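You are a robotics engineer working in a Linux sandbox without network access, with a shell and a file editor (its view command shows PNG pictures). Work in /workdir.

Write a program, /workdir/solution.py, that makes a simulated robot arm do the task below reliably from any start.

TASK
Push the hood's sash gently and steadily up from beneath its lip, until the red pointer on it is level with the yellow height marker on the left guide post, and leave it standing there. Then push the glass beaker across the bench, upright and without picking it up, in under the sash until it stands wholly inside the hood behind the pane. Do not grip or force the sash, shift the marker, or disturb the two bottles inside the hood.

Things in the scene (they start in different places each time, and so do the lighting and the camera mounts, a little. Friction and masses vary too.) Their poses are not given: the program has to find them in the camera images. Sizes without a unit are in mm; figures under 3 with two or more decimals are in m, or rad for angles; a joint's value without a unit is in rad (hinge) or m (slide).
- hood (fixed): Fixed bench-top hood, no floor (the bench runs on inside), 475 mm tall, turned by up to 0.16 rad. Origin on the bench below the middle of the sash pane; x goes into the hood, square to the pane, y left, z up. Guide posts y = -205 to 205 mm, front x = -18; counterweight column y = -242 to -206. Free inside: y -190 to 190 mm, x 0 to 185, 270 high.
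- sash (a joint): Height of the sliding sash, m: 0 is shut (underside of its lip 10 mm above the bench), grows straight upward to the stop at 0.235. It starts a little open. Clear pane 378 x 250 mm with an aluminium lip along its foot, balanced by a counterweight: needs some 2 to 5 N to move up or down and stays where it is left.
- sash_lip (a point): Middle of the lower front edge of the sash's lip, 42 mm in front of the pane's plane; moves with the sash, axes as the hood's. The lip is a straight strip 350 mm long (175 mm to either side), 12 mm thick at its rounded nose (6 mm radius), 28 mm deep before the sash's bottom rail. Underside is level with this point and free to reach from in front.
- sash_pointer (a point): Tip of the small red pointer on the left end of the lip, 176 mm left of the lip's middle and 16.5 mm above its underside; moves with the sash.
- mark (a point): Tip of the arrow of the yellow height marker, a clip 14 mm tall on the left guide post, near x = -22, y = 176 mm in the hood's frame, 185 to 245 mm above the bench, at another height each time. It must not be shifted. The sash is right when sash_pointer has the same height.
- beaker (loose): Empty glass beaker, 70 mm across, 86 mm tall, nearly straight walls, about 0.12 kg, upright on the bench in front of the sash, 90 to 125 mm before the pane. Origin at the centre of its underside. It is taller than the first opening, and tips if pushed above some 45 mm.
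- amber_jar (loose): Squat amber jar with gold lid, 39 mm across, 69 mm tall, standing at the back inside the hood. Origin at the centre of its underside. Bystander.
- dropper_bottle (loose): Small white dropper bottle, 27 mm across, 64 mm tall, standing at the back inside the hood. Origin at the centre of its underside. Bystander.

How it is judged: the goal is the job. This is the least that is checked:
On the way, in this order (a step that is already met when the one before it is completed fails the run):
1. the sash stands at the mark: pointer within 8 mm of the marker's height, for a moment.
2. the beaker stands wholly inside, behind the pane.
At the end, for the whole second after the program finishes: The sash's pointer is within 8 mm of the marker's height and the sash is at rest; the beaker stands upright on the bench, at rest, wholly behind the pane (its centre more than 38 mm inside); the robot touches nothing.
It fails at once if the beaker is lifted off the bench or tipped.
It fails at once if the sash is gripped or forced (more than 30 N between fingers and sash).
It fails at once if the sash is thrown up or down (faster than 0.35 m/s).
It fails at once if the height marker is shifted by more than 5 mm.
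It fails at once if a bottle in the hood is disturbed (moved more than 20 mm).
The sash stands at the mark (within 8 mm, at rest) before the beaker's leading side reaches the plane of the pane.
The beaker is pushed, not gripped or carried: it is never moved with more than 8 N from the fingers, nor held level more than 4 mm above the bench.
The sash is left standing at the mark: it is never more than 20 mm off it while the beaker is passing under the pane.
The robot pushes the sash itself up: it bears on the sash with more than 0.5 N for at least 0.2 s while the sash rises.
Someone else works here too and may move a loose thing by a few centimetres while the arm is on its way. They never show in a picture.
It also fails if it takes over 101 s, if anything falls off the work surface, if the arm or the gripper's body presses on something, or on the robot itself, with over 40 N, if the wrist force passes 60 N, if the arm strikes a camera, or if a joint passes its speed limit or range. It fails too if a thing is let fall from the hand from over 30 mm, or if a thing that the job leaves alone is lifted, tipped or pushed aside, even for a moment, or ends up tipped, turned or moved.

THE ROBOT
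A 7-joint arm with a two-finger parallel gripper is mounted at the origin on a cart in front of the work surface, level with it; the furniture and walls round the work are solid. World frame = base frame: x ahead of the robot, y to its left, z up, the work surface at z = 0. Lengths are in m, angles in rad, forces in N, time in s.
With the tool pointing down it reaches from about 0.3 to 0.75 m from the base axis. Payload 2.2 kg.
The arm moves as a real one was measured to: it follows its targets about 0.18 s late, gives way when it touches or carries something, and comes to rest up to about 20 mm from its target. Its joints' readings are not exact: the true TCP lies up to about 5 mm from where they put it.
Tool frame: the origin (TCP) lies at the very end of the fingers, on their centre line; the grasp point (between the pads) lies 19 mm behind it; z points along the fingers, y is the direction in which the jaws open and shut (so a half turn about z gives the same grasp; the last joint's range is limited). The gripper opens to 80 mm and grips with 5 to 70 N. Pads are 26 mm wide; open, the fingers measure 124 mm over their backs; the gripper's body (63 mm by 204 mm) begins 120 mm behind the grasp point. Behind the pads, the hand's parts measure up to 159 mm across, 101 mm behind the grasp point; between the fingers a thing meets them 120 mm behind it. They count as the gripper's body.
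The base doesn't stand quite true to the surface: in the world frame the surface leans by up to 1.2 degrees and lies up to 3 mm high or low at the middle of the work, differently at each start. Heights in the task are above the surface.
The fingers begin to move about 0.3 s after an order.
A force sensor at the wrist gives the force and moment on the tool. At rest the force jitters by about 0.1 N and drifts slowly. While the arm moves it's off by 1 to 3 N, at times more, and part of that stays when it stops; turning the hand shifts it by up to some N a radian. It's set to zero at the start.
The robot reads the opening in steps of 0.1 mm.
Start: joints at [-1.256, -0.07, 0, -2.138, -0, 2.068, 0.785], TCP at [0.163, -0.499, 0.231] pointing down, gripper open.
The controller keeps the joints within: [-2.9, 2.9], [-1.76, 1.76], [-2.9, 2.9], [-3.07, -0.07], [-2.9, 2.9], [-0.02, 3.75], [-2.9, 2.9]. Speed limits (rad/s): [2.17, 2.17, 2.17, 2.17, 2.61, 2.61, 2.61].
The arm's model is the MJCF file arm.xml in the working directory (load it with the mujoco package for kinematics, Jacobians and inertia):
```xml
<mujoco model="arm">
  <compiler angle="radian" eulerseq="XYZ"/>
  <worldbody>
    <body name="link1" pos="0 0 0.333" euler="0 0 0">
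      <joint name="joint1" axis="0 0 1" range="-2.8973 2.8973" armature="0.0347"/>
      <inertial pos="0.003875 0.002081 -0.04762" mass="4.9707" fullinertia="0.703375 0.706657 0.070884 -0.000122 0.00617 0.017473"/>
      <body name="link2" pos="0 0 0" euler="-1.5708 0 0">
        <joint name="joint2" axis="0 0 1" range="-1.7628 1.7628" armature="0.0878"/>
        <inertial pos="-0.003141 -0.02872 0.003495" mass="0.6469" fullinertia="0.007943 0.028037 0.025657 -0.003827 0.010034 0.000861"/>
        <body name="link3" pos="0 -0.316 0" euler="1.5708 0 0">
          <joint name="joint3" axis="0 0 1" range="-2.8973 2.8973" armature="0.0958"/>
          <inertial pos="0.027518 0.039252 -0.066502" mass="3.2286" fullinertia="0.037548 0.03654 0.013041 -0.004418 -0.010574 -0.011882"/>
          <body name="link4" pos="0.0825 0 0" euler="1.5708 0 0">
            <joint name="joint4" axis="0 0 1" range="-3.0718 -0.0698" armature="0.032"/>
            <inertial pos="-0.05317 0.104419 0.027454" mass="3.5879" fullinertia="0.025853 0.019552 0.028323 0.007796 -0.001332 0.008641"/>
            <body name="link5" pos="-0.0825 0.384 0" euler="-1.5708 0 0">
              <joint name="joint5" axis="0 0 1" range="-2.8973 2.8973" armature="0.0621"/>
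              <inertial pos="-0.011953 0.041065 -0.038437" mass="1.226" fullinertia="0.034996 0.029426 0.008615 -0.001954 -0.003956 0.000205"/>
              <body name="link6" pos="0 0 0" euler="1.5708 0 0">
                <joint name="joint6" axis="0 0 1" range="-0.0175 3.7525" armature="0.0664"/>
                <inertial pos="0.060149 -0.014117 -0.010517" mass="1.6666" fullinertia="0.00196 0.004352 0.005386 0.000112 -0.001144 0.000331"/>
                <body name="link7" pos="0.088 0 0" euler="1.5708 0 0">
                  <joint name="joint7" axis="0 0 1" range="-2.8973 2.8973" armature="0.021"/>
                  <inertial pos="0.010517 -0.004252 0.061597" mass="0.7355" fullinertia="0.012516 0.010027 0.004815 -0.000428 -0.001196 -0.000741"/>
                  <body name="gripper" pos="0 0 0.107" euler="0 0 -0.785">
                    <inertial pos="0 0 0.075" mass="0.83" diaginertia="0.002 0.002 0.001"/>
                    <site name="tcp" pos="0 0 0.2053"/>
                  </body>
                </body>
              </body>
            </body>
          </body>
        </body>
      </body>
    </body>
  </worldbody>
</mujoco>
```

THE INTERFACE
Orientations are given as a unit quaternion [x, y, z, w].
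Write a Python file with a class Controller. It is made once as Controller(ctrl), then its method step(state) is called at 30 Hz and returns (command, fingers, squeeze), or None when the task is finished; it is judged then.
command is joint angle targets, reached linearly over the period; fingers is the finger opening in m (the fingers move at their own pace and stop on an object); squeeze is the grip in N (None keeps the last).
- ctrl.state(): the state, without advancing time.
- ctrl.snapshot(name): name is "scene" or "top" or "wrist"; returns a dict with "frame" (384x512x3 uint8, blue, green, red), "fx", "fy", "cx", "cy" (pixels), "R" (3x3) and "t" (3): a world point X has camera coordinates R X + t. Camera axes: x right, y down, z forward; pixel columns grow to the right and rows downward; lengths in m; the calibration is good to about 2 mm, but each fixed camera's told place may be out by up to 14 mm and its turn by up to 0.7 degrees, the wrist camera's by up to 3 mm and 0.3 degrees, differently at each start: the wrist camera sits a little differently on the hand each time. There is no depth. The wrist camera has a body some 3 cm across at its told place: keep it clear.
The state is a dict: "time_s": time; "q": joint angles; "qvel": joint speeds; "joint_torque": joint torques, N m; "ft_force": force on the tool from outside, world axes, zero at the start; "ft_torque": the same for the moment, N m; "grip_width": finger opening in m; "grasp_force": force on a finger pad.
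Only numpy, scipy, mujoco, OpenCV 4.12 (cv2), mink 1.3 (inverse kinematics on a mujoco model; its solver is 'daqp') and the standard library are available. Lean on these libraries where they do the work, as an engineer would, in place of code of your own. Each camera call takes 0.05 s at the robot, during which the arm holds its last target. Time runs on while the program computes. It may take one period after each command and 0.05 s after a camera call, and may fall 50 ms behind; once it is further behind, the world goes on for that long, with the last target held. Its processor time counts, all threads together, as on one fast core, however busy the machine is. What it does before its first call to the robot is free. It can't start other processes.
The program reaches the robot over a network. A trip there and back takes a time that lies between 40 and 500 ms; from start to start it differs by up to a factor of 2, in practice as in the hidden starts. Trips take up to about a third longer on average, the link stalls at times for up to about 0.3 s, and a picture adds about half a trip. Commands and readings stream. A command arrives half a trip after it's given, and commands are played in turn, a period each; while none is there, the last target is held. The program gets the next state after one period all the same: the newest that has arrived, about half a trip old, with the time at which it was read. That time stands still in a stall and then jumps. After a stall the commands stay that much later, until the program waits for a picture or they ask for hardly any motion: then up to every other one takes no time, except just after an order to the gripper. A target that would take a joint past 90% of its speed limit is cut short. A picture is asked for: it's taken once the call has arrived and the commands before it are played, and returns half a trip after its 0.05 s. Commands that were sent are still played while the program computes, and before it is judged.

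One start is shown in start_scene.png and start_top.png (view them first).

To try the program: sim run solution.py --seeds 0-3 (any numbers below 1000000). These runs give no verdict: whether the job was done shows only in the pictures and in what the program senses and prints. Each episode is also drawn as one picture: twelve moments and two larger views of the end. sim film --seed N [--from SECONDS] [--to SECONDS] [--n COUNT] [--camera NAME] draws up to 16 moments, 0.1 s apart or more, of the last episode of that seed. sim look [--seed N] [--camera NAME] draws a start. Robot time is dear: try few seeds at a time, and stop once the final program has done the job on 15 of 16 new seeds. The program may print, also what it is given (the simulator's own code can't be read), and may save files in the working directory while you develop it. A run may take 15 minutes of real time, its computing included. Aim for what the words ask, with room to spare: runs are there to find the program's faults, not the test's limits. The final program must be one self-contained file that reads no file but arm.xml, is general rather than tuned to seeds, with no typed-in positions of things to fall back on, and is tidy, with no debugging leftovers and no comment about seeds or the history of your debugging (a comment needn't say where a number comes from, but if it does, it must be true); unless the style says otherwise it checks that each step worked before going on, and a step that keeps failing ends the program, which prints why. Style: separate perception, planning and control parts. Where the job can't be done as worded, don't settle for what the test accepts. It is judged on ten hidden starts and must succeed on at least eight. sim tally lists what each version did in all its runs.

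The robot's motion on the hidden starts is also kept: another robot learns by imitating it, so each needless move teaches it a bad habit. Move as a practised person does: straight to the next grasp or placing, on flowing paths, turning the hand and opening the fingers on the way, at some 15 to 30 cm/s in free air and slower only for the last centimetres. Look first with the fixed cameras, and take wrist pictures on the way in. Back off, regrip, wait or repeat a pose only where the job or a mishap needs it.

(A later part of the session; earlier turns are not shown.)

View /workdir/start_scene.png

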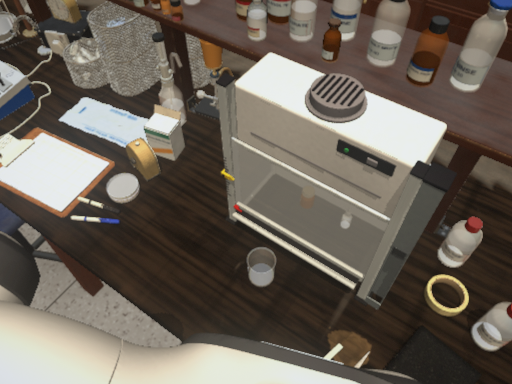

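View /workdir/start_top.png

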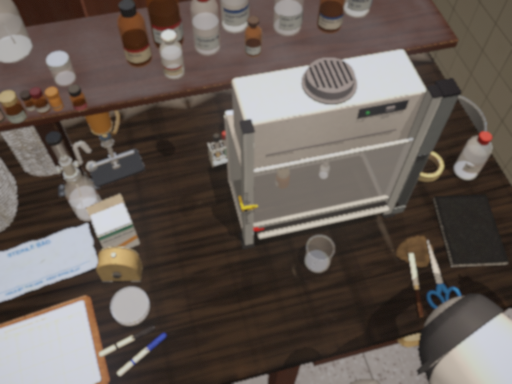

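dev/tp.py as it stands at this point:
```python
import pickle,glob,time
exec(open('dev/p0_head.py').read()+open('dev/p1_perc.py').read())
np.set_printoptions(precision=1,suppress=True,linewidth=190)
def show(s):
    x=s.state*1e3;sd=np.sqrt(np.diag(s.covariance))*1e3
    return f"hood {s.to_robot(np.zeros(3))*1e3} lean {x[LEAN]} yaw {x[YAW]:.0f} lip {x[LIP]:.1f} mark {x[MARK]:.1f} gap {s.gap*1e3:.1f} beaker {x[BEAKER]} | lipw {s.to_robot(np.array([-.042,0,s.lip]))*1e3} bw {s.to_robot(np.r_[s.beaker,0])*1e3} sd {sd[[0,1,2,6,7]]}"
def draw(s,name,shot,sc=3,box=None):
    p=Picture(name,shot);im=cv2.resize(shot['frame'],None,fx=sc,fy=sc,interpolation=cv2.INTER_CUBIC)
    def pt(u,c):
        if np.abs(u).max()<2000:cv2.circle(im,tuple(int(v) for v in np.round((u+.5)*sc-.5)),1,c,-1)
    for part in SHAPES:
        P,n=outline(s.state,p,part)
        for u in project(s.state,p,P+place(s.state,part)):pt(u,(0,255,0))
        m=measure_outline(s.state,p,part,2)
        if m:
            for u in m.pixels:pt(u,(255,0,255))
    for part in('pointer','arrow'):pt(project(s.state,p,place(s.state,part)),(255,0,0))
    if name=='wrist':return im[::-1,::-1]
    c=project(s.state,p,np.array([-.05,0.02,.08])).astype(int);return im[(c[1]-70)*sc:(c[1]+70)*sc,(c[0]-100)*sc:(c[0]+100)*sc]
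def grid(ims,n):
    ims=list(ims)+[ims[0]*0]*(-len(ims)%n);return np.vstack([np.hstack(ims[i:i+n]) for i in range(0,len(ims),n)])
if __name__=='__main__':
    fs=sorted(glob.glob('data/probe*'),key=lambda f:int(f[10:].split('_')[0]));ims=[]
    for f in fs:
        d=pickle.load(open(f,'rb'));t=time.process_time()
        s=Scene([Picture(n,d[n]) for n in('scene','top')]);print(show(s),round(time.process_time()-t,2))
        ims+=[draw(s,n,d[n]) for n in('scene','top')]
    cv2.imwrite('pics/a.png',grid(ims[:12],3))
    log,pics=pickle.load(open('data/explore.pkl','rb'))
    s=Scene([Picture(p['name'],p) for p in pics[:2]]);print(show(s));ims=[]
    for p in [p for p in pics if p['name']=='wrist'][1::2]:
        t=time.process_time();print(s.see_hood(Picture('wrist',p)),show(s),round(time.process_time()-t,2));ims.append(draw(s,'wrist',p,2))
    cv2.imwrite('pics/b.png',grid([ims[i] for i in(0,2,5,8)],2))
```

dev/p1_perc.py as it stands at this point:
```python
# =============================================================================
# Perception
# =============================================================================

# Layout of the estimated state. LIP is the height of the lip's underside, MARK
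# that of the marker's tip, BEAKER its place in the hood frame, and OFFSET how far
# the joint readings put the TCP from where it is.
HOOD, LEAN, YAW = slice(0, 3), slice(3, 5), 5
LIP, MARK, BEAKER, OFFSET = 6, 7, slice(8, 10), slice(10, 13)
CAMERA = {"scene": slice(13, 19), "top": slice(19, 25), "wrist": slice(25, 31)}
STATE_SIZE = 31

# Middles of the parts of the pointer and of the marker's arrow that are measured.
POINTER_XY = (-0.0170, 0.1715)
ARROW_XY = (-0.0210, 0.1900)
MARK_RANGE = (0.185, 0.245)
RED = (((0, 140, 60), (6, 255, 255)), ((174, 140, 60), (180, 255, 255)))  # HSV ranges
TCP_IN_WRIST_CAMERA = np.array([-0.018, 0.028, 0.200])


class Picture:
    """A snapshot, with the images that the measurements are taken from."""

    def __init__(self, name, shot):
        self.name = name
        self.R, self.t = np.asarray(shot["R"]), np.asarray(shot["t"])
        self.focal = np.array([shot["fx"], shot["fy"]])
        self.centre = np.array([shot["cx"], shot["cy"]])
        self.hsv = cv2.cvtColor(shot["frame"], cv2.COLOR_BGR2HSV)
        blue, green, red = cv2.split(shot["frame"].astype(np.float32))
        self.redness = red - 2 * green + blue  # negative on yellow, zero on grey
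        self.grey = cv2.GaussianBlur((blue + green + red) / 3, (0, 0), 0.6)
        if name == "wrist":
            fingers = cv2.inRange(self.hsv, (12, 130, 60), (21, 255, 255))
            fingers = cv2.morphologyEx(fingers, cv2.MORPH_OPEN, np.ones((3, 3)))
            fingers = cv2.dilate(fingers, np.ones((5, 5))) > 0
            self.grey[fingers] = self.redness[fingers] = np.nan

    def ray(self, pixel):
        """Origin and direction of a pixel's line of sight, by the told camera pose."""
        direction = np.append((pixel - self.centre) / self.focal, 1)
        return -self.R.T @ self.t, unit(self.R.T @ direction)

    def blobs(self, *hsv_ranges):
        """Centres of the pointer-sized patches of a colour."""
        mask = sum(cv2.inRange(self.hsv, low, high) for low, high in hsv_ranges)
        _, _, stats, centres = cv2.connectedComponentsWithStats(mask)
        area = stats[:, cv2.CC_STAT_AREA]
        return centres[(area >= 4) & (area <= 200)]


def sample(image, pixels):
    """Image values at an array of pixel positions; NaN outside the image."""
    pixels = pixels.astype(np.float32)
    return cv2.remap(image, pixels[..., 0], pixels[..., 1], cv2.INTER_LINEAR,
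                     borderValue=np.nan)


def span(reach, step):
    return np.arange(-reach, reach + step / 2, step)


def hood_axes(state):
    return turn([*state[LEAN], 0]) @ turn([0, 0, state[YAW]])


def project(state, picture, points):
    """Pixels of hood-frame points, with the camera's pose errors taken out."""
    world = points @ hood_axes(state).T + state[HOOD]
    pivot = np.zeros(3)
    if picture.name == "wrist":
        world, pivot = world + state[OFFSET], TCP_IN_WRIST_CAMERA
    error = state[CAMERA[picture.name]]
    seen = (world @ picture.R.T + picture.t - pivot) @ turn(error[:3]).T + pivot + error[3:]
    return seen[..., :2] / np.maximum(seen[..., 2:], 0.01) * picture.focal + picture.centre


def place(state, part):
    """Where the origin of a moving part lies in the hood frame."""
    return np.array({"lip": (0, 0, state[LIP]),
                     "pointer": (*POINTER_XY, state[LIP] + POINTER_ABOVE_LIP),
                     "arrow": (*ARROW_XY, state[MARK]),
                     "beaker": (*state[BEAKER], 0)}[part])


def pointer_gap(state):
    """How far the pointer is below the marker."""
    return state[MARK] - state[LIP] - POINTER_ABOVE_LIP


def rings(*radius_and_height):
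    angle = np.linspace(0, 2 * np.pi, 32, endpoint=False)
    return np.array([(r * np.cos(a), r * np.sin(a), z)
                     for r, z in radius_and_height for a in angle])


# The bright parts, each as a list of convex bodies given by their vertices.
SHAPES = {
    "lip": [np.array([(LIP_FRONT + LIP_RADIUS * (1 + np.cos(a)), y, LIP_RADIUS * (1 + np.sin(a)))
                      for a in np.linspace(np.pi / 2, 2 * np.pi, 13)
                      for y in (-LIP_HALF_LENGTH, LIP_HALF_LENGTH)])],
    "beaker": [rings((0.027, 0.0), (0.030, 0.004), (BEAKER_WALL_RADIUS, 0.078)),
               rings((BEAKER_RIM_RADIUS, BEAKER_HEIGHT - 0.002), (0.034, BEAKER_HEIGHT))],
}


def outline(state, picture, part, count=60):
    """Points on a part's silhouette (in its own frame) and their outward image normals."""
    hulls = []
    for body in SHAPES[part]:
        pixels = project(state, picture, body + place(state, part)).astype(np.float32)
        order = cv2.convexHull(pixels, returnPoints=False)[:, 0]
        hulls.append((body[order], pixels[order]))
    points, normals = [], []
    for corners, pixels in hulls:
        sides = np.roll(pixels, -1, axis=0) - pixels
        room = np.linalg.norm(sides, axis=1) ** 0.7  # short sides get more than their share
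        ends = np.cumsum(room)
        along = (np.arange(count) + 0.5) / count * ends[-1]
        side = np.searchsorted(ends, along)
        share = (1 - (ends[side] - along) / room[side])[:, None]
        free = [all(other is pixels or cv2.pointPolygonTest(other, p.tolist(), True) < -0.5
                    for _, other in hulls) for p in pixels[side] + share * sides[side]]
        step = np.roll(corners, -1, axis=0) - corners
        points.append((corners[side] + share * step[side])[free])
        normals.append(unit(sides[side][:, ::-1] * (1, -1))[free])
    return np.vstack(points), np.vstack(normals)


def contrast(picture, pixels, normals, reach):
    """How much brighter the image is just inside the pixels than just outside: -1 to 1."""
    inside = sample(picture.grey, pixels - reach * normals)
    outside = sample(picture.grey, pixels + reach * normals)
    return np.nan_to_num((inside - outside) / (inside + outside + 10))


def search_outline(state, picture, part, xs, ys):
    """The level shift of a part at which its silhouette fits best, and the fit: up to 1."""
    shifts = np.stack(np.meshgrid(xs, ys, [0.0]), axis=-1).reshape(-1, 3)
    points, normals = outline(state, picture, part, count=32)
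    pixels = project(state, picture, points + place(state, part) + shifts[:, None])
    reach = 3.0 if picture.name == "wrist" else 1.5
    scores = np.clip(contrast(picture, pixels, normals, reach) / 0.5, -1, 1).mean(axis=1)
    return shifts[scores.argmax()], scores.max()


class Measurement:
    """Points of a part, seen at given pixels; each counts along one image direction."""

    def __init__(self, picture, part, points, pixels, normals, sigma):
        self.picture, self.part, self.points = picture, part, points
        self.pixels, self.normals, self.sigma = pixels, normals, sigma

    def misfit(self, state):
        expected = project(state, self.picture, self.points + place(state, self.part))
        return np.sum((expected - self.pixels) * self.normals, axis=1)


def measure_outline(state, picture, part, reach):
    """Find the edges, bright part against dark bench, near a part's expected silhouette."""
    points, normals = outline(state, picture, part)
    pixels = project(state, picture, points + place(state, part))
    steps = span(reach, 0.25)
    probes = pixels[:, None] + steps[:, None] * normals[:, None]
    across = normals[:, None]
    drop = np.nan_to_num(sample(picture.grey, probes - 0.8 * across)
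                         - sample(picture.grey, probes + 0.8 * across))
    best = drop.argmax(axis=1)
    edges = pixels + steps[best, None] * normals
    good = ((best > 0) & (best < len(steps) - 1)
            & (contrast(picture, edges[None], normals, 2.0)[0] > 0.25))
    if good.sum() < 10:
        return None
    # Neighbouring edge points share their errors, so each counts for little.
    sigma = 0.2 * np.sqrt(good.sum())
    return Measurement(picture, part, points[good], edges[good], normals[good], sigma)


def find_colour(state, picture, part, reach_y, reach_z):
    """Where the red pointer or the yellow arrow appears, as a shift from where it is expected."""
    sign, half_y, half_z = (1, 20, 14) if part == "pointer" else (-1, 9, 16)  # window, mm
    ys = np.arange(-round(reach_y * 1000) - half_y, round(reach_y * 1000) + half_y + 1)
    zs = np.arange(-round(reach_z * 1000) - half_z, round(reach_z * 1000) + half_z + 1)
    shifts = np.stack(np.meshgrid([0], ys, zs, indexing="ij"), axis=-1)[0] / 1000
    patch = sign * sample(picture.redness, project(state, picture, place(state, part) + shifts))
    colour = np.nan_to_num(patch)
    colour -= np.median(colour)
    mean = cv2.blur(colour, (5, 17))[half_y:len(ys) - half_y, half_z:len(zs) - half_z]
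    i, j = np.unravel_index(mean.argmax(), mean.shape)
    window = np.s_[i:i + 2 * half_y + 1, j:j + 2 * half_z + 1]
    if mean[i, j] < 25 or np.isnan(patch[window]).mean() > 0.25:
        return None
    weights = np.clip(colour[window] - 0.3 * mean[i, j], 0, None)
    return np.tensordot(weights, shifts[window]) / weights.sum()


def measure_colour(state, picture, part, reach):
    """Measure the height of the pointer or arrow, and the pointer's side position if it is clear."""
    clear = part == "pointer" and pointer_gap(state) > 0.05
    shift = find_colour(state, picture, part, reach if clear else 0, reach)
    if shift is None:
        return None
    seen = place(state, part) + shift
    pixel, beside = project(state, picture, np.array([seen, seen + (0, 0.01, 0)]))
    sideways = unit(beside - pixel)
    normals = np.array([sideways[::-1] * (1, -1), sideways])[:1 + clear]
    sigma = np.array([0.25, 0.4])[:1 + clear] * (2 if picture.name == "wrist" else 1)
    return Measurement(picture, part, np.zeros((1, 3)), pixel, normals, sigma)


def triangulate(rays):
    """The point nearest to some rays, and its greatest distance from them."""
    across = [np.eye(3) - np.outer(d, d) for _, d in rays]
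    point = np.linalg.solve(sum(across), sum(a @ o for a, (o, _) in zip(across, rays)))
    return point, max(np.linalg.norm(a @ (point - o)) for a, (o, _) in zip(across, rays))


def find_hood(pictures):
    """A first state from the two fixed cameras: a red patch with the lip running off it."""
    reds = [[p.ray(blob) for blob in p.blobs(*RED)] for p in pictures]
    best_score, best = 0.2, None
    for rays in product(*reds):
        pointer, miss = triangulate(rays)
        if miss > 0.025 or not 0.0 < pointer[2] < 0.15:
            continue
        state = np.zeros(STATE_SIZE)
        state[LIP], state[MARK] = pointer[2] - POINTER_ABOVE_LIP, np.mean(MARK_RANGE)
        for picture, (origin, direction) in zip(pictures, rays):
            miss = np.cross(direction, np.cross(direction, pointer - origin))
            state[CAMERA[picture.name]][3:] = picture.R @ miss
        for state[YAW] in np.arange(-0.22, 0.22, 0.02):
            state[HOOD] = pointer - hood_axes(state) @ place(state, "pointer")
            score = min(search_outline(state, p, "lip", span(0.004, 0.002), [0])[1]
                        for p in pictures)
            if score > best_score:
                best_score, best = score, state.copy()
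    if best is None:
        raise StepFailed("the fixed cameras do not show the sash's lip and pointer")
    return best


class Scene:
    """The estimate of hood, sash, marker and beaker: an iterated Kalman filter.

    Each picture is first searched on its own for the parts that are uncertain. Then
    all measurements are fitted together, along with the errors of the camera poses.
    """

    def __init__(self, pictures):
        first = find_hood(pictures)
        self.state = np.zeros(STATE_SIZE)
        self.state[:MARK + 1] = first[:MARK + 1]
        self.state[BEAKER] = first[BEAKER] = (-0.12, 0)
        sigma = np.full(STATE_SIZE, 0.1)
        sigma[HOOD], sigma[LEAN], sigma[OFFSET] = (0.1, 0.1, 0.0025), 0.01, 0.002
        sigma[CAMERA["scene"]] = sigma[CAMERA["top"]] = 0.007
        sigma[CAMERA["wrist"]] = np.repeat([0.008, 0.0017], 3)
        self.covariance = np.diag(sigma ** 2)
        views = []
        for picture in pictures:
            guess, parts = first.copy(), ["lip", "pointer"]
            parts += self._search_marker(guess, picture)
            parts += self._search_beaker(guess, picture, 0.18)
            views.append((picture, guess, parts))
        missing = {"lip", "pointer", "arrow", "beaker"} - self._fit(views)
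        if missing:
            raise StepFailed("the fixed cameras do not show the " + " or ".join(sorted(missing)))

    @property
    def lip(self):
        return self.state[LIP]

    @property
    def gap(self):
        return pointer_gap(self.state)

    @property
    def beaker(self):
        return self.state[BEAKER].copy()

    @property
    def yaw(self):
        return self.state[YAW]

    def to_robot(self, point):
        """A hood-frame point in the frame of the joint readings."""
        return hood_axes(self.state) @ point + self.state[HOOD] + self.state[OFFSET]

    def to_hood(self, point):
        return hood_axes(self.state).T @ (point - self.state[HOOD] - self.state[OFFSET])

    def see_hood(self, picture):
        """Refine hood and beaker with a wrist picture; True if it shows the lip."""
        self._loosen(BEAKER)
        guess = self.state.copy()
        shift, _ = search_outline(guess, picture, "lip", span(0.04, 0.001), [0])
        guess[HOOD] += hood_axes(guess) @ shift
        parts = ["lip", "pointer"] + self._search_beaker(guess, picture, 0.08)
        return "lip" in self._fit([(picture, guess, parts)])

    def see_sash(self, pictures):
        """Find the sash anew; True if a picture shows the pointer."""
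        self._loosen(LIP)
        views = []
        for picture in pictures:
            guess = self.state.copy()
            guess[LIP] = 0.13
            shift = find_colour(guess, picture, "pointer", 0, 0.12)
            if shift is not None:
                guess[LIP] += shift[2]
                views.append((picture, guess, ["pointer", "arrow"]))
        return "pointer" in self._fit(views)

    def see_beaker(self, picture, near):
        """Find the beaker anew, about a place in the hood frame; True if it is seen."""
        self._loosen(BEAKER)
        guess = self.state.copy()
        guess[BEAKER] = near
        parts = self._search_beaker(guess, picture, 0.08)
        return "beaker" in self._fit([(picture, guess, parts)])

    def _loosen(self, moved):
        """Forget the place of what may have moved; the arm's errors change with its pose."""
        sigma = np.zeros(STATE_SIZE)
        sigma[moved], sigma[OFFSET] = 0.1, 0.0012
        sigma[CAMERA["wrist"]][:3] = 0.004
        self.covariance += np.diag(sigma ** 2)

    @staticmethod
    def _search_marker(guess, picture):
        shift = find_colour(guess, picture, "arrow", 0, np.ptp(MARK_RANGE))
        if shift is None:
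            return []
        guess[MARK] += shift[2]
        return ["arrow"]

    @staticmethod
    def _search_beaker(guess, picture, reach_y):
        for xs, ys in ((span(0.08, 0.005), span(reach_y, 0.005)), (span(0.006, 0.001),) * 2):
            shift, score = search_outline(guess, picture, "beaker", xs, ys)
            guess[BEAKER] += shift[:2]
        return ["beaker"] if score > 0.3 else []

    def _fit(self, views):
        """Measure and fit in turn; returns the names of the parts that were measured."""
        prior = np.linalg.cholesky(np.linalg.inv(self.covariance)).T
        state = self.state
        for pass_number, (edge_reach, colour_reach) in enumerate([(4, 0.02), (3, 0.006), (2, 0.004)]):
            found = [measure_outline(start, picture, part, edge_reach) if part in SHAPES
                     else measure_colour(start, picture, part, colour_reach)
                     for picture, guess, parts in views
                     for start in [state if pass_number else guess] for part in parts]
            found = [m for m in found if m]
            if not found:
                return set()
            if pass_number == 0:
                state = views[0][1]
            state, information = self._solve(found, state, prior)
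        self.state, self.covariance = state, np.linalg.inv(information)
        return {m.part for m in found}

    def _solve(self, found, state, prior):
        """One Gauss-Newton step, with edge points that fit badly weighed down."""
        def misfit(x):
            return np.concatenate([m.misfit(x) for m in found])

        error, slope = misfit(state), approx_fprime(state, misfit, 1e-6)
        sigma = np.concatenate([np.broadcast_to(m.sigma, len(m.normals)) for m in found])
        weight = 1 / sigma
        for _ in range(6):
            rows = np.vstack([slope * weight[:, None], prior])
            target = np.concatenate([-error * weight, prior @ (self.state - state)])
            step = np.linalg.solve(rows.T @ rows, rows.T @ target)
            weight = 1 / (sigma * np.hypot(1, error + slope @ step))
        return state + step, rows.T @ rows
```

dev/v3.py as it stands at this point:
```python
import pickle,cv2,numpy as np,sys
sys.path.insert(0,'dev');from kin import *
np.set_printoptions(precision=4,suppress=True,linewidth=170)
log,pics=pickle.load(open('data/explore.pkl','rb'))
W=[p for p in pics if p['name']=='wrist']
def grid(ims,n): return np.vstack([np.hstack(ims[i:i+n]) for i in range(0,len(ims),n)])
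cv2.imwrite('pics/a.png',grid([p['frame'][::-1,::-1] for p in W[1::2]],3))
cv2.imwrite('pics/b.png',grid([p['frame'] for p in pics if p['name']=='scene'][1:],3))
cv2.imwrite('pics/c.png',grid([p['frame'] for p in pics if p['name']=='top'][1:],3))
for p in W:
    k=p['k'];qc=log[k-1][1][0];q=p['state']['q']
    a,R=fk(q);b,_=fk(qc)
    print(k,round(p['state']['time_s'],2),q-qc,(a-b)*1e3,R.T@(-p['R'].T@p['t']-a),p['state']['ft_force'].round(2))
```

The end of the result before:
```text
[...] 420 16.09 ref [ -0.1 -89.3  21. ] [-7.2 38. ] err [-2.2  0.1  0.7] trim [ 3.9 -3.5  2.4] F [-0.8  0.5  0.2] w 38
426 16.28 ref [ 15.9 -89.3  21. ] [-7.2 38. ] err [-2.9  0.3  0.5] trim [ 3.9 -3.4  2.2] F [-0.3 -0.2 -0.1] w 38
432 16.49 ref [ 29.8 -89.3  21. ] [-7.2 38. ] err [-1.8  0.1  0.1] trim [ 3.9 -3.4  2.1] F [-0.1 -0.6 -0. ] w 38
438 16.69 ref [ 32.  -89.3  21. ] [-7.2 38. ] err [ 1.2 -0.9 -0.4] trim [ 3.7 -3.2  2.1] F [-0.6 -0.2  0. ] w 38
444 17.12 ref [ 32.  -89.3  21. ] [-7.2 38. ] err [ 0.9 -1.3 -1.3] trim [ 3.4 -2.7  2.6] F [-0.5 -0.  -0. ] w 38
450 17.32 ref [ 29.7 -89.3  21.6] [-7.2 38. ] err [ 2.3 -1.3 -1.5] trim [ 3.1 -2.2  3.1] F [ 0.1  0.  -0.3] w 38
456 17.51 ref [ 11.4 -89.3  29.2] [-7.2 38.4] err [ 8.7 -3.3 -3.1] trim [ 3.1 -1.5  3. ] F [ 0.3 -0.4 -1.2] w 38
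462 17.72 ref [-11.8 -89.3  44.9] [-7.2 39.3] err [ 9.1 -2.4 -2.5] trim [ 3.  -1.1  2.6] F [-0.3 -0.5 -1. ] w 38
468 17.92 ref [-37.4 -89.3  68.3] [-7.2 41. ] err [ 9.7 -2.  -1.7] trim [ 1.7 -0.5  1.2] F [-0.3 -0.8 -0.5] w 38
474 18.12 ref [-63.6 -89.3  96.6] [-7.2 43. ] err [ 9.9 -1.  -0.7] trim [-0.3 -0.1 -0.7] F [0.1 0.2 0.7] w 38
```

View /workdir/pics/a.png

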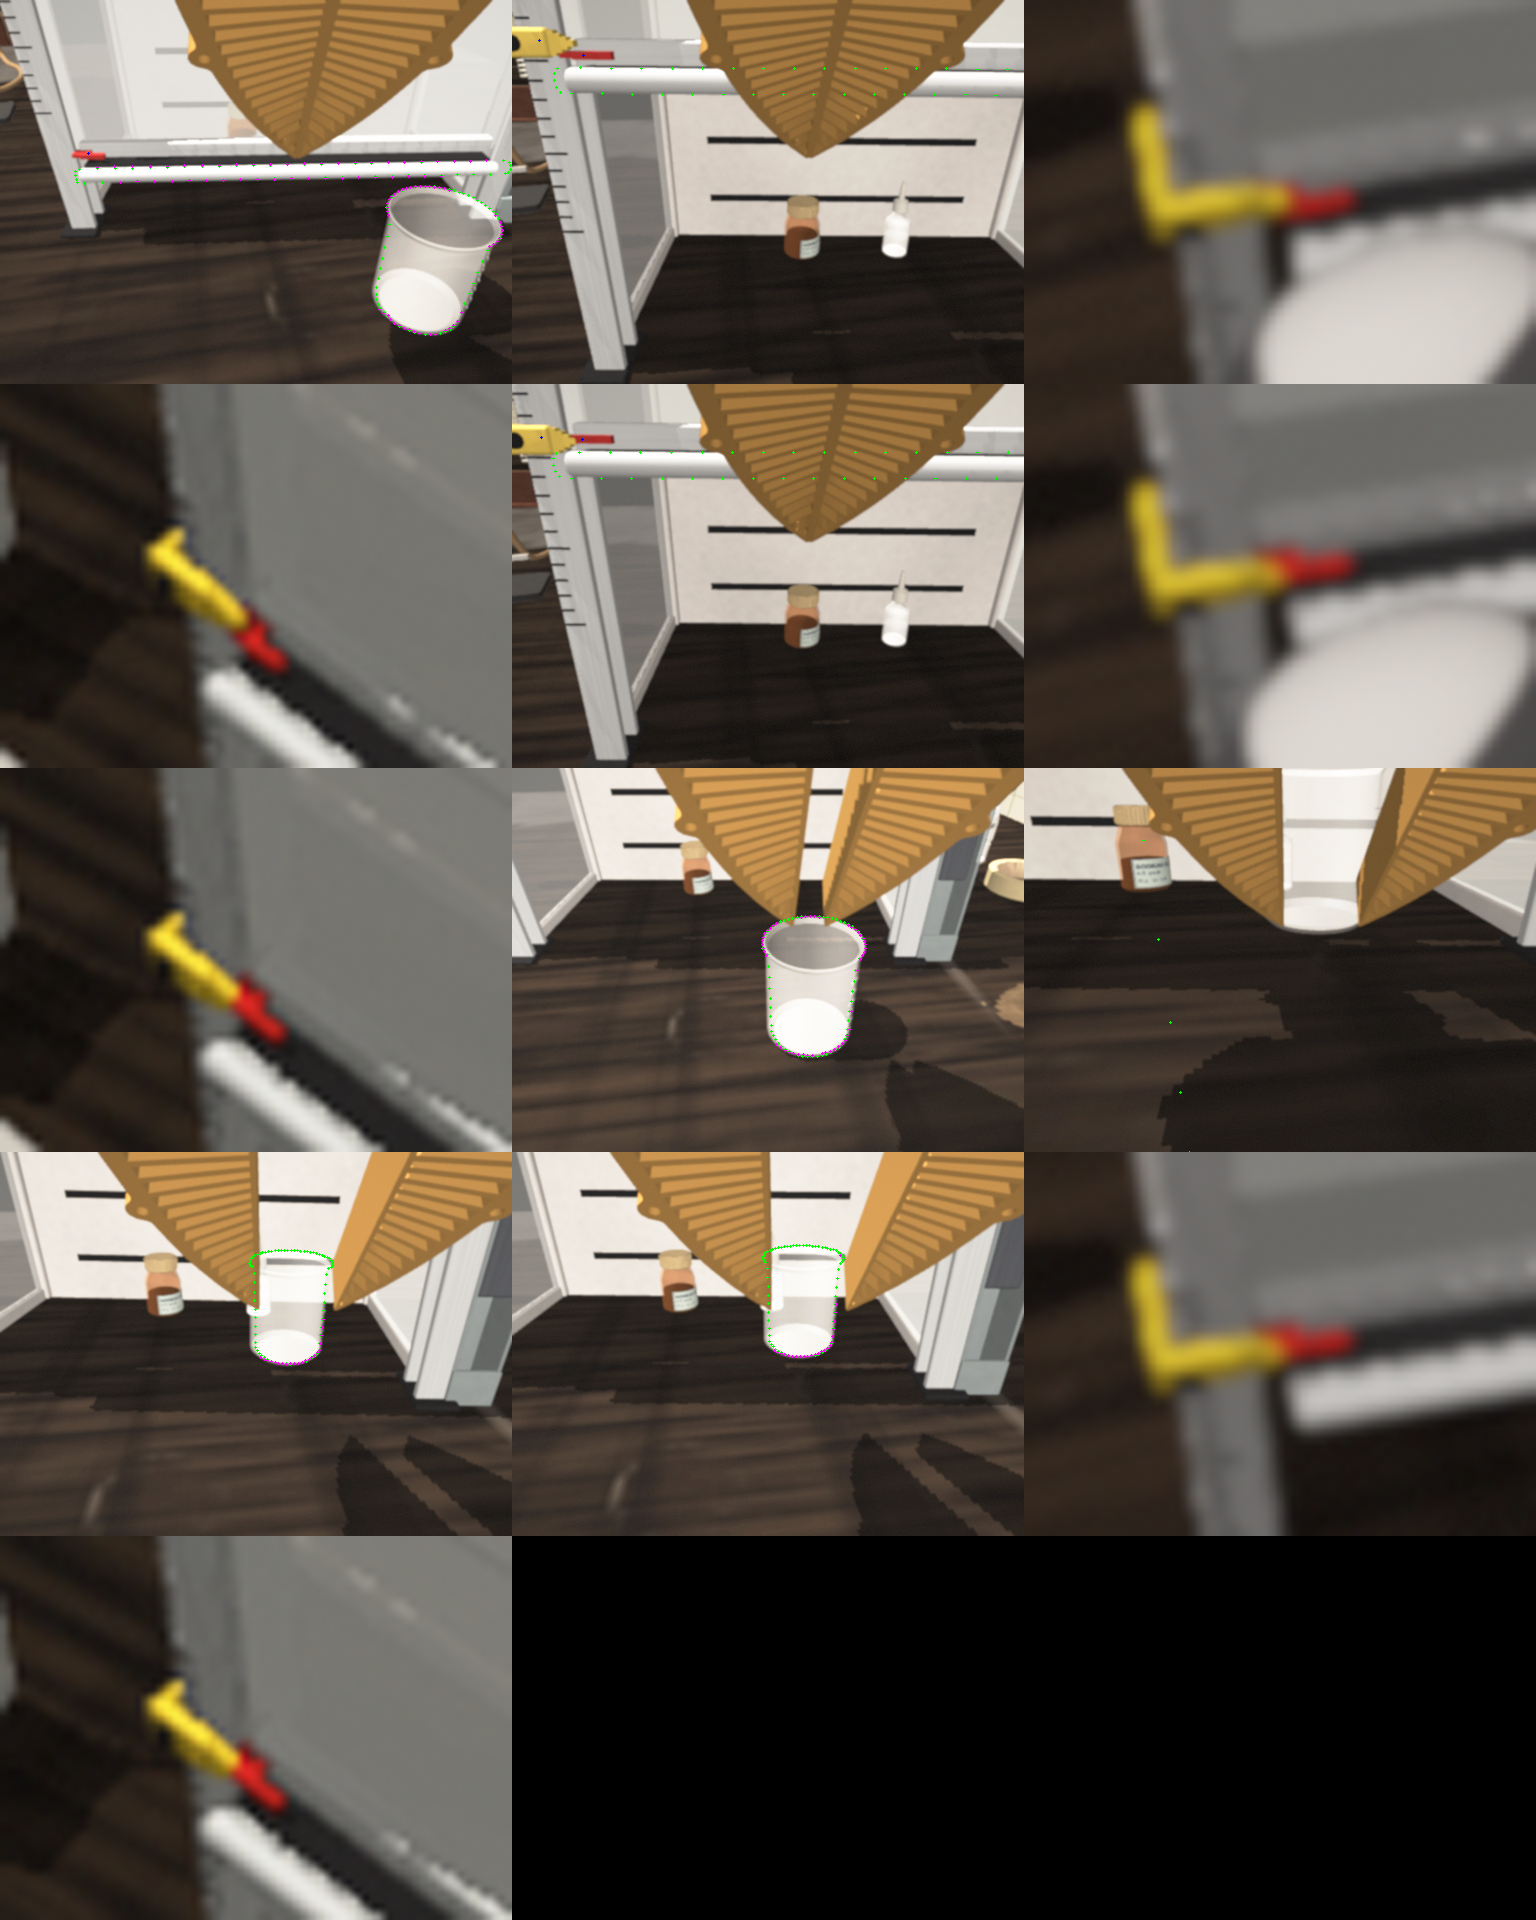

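```bash
cd /workdir; python - <<'E'
s=open('dev/p1_perc.py').read()
a=s.index('def place');b=s.index('def pointer_gap')
s=s[:a]+'''def place(state, part):
    """Where the origin of a part lies in the hood frame."""
    return np.array({"posts": (0, 0, 0), "lip": (0, 0, state[LIP]), "strip": (0, 0, state[LIP]),
                     "pointer": (*POINTER_XY, state[LIP] + POINTER_ABOVE_LIP),
                     "clip": (*CLIP_XY, state[MARK]), "beaker": (*state[BEAKER], 0)}[part])


'''+s[b:]
a=s.index('# Middles of the parts');b=s.index('MARK_RANGE =')
s=s[:a]+'''# The pieces of the pointer and the marker that are measured; neither hides the other.
POINTER_XY = (-0.0190, 0.1640)
CLIP_XY = (-0.0200, 0.1940)
'''+s[b:]
a=s.index('# The bright parts');b=s.index('def outline')
s=s[:a]+'''# The parts that are found by their outlines, as convex bodies given by their vertices:
# the lip's bright nose, the black strip behind it, the foot of each post, the beaker.
SHAPES = {
    "lip": [np.array([(LIP_FRONT + LIP_RADIUS * (1 + np.cos(a)), y, LIP_RADIUS * (1 + np.sin(a)))
                      for a in np.linspace(1.2, 2 * np.pi, 14)
                      for y in (-LIP_HALF_LENGTH, LIP_HALF_LENGTH)])],
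    "strip": [np.array(list(product((-0.034, -0.012), (-0.174, 0.174), [0.0125])))],
    "posts": [np.array([(x, side * y, z) for z in (0.004, 0.04) for x, y in
                        ((-0.018, 0.182), (-0.007, 0.182), (0.018, 0.205), (-0.018, 0.205))])
              for side in (-1, 1)],
    "beaker": [rings((0.028, 0.0), (0.031, 0.004), (0.032, 0.078)),
               rings((BEAKER_RIM_RADIUS, BEAKER_HEIGHT - 0.002), (0.034, BEAKER_HEIGHT))],
}
HOOD_PARTS = ["lip", "strip", "posts", "pointer"]


'''+s[b:]
s=s.replace('''and their outward image normals."""''','''and its image normals, bright to dark."""''')
s=s.replace('''    return np.vstack(points), np.vstack(normals)''','''    return np.vstack(points), np.vstack(normals) * (-1 if part == "strip" else 1)''')
a=s.index('def find_colour');b=s.index('def triangulate')
s=s[:a]+'''def find_colour(state, picture, part, reach):
    """How far above its expected place the red pointer or the yellow clip appears, or None."""
    half = 32  # rows of 0.5 mm to either side of the part's middle
    heights = span(reach + half * 0.0005, 0.0005)
    shifts = np.stack(np.meshgrid([0], span(0.005, 0.001), heights), axis=-1)[:, 0]
    patch = sample(picture.redness, project(state, picture, place(state, part) + shifts))
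    profile = patch.mean(axis=0) * (1 if part == "pointer" else -1)
    colour = np.nan_to_num(profile)
    colour -= np.quantile(colour, 0.25)
    strength = uniform_filter1d(colour, 9)
    peak = half + strength[half:-half].argmax()
    window = slice(peak - half, peak + half + 1)
    if strength[peak] < 30 or np.isnan(profile[window]).mean() > 0.2:
        return None
    return np.average(heights[window], weights=np.clip(colour[window] - 0.35 * strength[peak], 0, None))


def measure_colour(state, picture, part, reach):
    """Measure the height of the pointer or the clip."""
    rise = find_colour(state, picture, part, reach)
    if rise is None:
        return None
    pixel, beside = project(state, picture, place(state, part) + [(0, 0, rise), (0, 0.01, rise)])
    normal = unit(beside - pixel)[::-1] * (1, -1)
    sigma = 0.5 if picture.name == "wrist" else 0.25
    return Measurement(picture, part, np.zeros((1, 3)), pixel, normal[None], sigma)


'''+s[b:]
s=s.replace('''            state[HOOD] = pointer - hood_axes(state) @ place(state, "pointer")''','''            state[HOOD] = pointer - hood_axes(state) @ (place(state, "pointer") + (0, 0.007, 0))''')
s=s.replace('first.copy(), ["lip", "pointer"]','first.copy(), list(HOOD_PARTS)').replace('"arrow"','"clip"')
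s=s.replace('''        parts = ["lip", "pointer"] + self._search_beaker''','''        shift, _ = search_outline(guess, picture, "posts", span(0.008, 0.002), span(0.035, 0.001))
        guess[HOOD] += hood_axes(guess)[:, 1] * shift[1]
        parts = HOOD_PARTS + self._search_beaker''')
s=s.replace('''            shift = find_colour(guess, picture, "pointer", 0, 0.12)
            if shift is not None:
                guess[LIP] += shift[2]''','''            rise = find_colour(guess, picture, "pointer", 0.12)
            if rise is not None:
                guess[LIP] += rise''')
s=s.replace('''        shift = find_colour(guess, picture, "clip", 0, np.ptp(MARK_RANGE))
        if shift is None:
            return []
        guess[MARK] += shift[2]''','''        rise = find_colour(guess, picture, "clip", np.ptp(MARK_RANGE))
        if rise is None:
            return []
        guess[MARK] += rise''')
s=s.replace("[(4, 0.02), (3, 0.006), (2, 0.004)]","[(4, 0.02), (4, 0.01), (3, 0.005), (2, 0.005)]")
open('dev/p1_perc.py','w').write(s)
E
sed -i "s/'arrow'/'clip'/g" dev/tp.py dev/show.py
cat > dev/replay.py <<'E'
import sys;sys.path.insert(0,'dev')
from tp import *
def replay(f,ims=None,verbose=True):
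    log,pics,est=pickle.load(open(f,'rb'))
    P=[Picture(p['name'],p) for p in pics];s=Scene(P[:2]);out=[(P[:2],s.state.copy())]
    if verbose:print(f,'\n',show(s))
    s.see_hood(P[2]);out.append(([P[2]],s.state.copy()))
    if verbose:print('',show(s))
    if ims is not None:ims.append(np.ascontiguousarray(draw(s,'wrist',pics[2],2)))
    return s,P,pics,out
if __name__=='__main__':
    ims=[]
    for f in sorted(glob.glob('data/run_*')):s,P,pics,_=replay(f,ims)
    cv2.imwrite('pics/c.png',grid(ims[:4],2))
E
python dev/tp.py; python dev/replay.py
```

View /workdir/pics/c.png

```text
hood [598.7 107.    0.6] lean [ 2.8 11.8] yaw 151 lip 57.2 mark 211.4 gap 137.7 beaker [-95.4 -17.9] | lipw [557.9 100.5  58.3] bw [507.1  74.9   1.6] sd [7.5 7.5 2.3 1.7 3.2] 0.16
hood [590.3 -34.4   1.1] lean [-0.8  8.8] yaw -132 lip 68.8 mark 231.1 gap 145.8 beaker [-118.7  -89. ] | lipw [549.2 -28.8  70.2] bw [ 460.9 -106.9    2.2] sd [7.4 7.5 2.3 1.9 3.3] 0.14
hood [585.4 -57.8   0.4] lean [-4.3  0. ] yaw 35 lip 52.9 mark 207.0 gap 137.6 beaker [-109.7  -67. ] | lipw [543.4 -59.   53.3] bw [ 478.1 -128.6    0.7] sd [7.4 7.5 2.3 1.8 3.2] 0.14
hood [598.1 -54.9   2. ] lean [ 2.1 12. ] yaw -157 lip 73.4 mark 242.3 gap 152.4 beaker [-103.4   46.6] | lipw [557.5 -48.4  75.9] bw [503.3   7.4   3.3] sd [7.4 7.5 2.3 1.9 3.3] 0.14
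hood [607.9  64.5   0.5] lean [2.1 6.1] yaw -65 lip 52.4 mark 209.9 gap 140.9 beaker [-112.   -90.8] | lipw [566.3  67.1  53.2] bw [490.3 -18.8   1. ] sd [7.5 7.5 2.3 1.7 3.1] 0.14
hood [602.8 -29.6   2.1] lean [ 0.2 12.9] yaw -24 lip 76.2 mark 224.0 gap 131.3 beaker [-101.9  -33.6] | lipw [561.8 -28.6  78.9] bw [500.1 -60.8   3.4] sd [7.5 7.6 2.3 2.  3.4] 0.15
hood [603.    5.2   0.8] lean [-2.9 10.5] yaw -123 lip 65.1 mark 209.2 gap 127.7 beaker [-98.4 -63.4] | lipw [562.   10.5  66.3] bw [497.6 -45.6   2.1] sd [7.4 7.5 2.3 1.9 3.2] 0.15
hood [596.4  89.1   1.2] lean [3.7 5. ] yaw -85 lip 56.0 mark 233.1 gap 160.6 beaker [-126.6   62.7] | lipw [554.9  92.4  57.4] bw [475.6 162.3   2.1] sd [7.4 7.5 2.3 1.7 3. ] 0.15
hood [603.6 104.6   0.9] lean [-6.2  6.5] yaw 106 lip 72.2 mark 210.4 gap 121.6 beaker [-112.5  -24.9] | lipw [562.3 100.6  73.5] bw [494.4  67.9   1.9] sd [7.5 7.6 2.3 1.9 3. ] 0.15
hood [611.1 -60.7   1.7] lean [4.3 8.8] yaw -111 lip 66.1 mark 196.8 gap 114.2 beaker [-99.7  68.6] | lipw [569.9 -56.3  68.1] bw [519.6  18.6   2.8] sd [7.4 7.6 2.3 1.9 3.1] 0.15
hood [573.8   0.1   0.3] lean [-4.8  9.4] yaw -141 lip 49.9 mark 235.1 gap 168.7 beaker [-123.1  -73.4] | lipw [532.6   6.2  50.5] bw [441.6 -55.3   1.8] sd [7.3 7.5 2.3 1.6 3.2] 0.15
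hood [609.3 -40.3   2. ] lean [-1.3 13.3] yaw 96 lip 68.4 mark 239.9 gap 155.0 beaker [-93.7  84.7] | lipw [568.4 -44.2  70.9] bw [507.9  35.1   3.2] sd [7.4 7.5 2.3 1.9 3.3] 0.15
hood [590.3 -34.4   1.1] lean [-0.8  8.8] yaw -132 lip 68.8 mark 231.1 gap 145.8 beaker [-118.7  -89. ] | lipw [549.2 -28.8  70.2] bw [ 460.9 -106.9    2.2] sd [7.4 7.5 2.3 1.9 3.3]
True hood [587.1 -44.3  -1.8] lean [7.9 8.2] yaw -127 lip 67.1 mark 229.3 gap 145.7 beaker [-118.1  -87.8] | lipw [546.  -39.5  65.7] bw [ 458.8 -116.4   -1.3] sd [3.2 3.1 1.9 0.6 2.1] 0.06
True hood [593.  -44.5   0.9] lean [11.1  9.6] yaw -132 lip 66.4 mark 227.7 gap 144.8 beaker [-119.4  -88.2] | lipw [552.1 -39.7  67.7] bw [ 463.1 -116.2    1.3] sd [2.8 2.8 1.9 0.5 2.1] 0.05
False hood [592.5 -43.5   0.4] lean [11.7 10. ] yaw -132 lip 66.4 mark 227.6 gap 144.7 beaker [-119.3  -88.2] | lipw [551.5 -38.7  67.3] bw [ 462.6 -115.2    0.9] sd [2.8 2.8 1.9 0.4 2. ] 0.04
True hood [593.8 -44.9   0.3] lean [13.1 12.1] yaw -131 lip 66.2 mark 226.9 gap 144.2 beaker [-119.8  -88.2] | lipw [552.9 -40.3  67. ] bw [ 463.5 -116.6    0.9] sd [2.8 2.7 1.9 0.4 2. ] 0.05
True hood [592.3 -44.6   2. ] lean [13.9 12.5] yaw -131 lip 66.0 mark 226.7 gap 144.1 beaker [-119.8  -88.4] | lipw [551.5 -40.   68.6] bw [ 462.  -116.6    2.6] sd [2.8 2.7 1.9 0.4 2. ] 0.05
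True hood [590.9 -46.3   0.2] lean [13.  12.7] yaw -131 lip 66.0 mark 226.6 gap 144.1 beaker [-119.7  -88.4] | lipw [550.1 -41.7  66.8] bw [ 460.7 -118.4    0.9] sd [2.7 2.7 1.9 0.4 2. ] 0.05
True hood [590.5 -45.8   0.2] lean [13.9 14.7] yaw -132 lip 65.8 mark 225.9 gap 143.6 beaker [-120.4  -88.7] | lipw [549.9 -41.2  66.7] bw [ 459.5 -117.9    1.1] sd [2.7 2.7 1.9 0.4 1.9] 0.06
False hood [590.5 -45.8   0.2] lean [13.9 14.7] yaw -132 lip 65.8 mark 225.9 gap 143.6 beaker [-120.4  -88.7] | lipw [549.9 -41.2  66.7] bw [ 459.5 -117.9    1.1] sd [2.7 2.7 1.9 0.4 1.9] 0.02
True hood [589.8 -47.6  -1.7] lean [13.3 13.8] yaw -131 lip 65.9 mark 226.3 gap 143.9 beaker [-118.4  -86.4] | lipw [549.1 -43.   64.8] bw [ 461.1 -117.8   -0.9] sd [2.7 2.7 1.9 0.3 1.8] 0.06
data/run_81319.pkl 
 hood [590.3 -34.4   1.1] lean [-0.8  8.8] yaw -132 lip 68.8 mark 231.1 gap 145.8 beaker [-118.7  -89. ] | lipw [549.2 -28.8  70.2] bw [ 460.9 -106.9    2.2] sd [7.4 7.5 2.3 1.9 3.3]
 hood [595.8 -39.2  -1.4] lean [ 0.2 10.3] yaw -133 lip 66.3 mark 228.1 gap 145.3 beaker [-119.3  -92.5] | lipw [554.8 -33.7  65.3] bw [ 465.3 -115.1   -0.1] sd [2.9 3.2 1.9 0.5 2. ]
```

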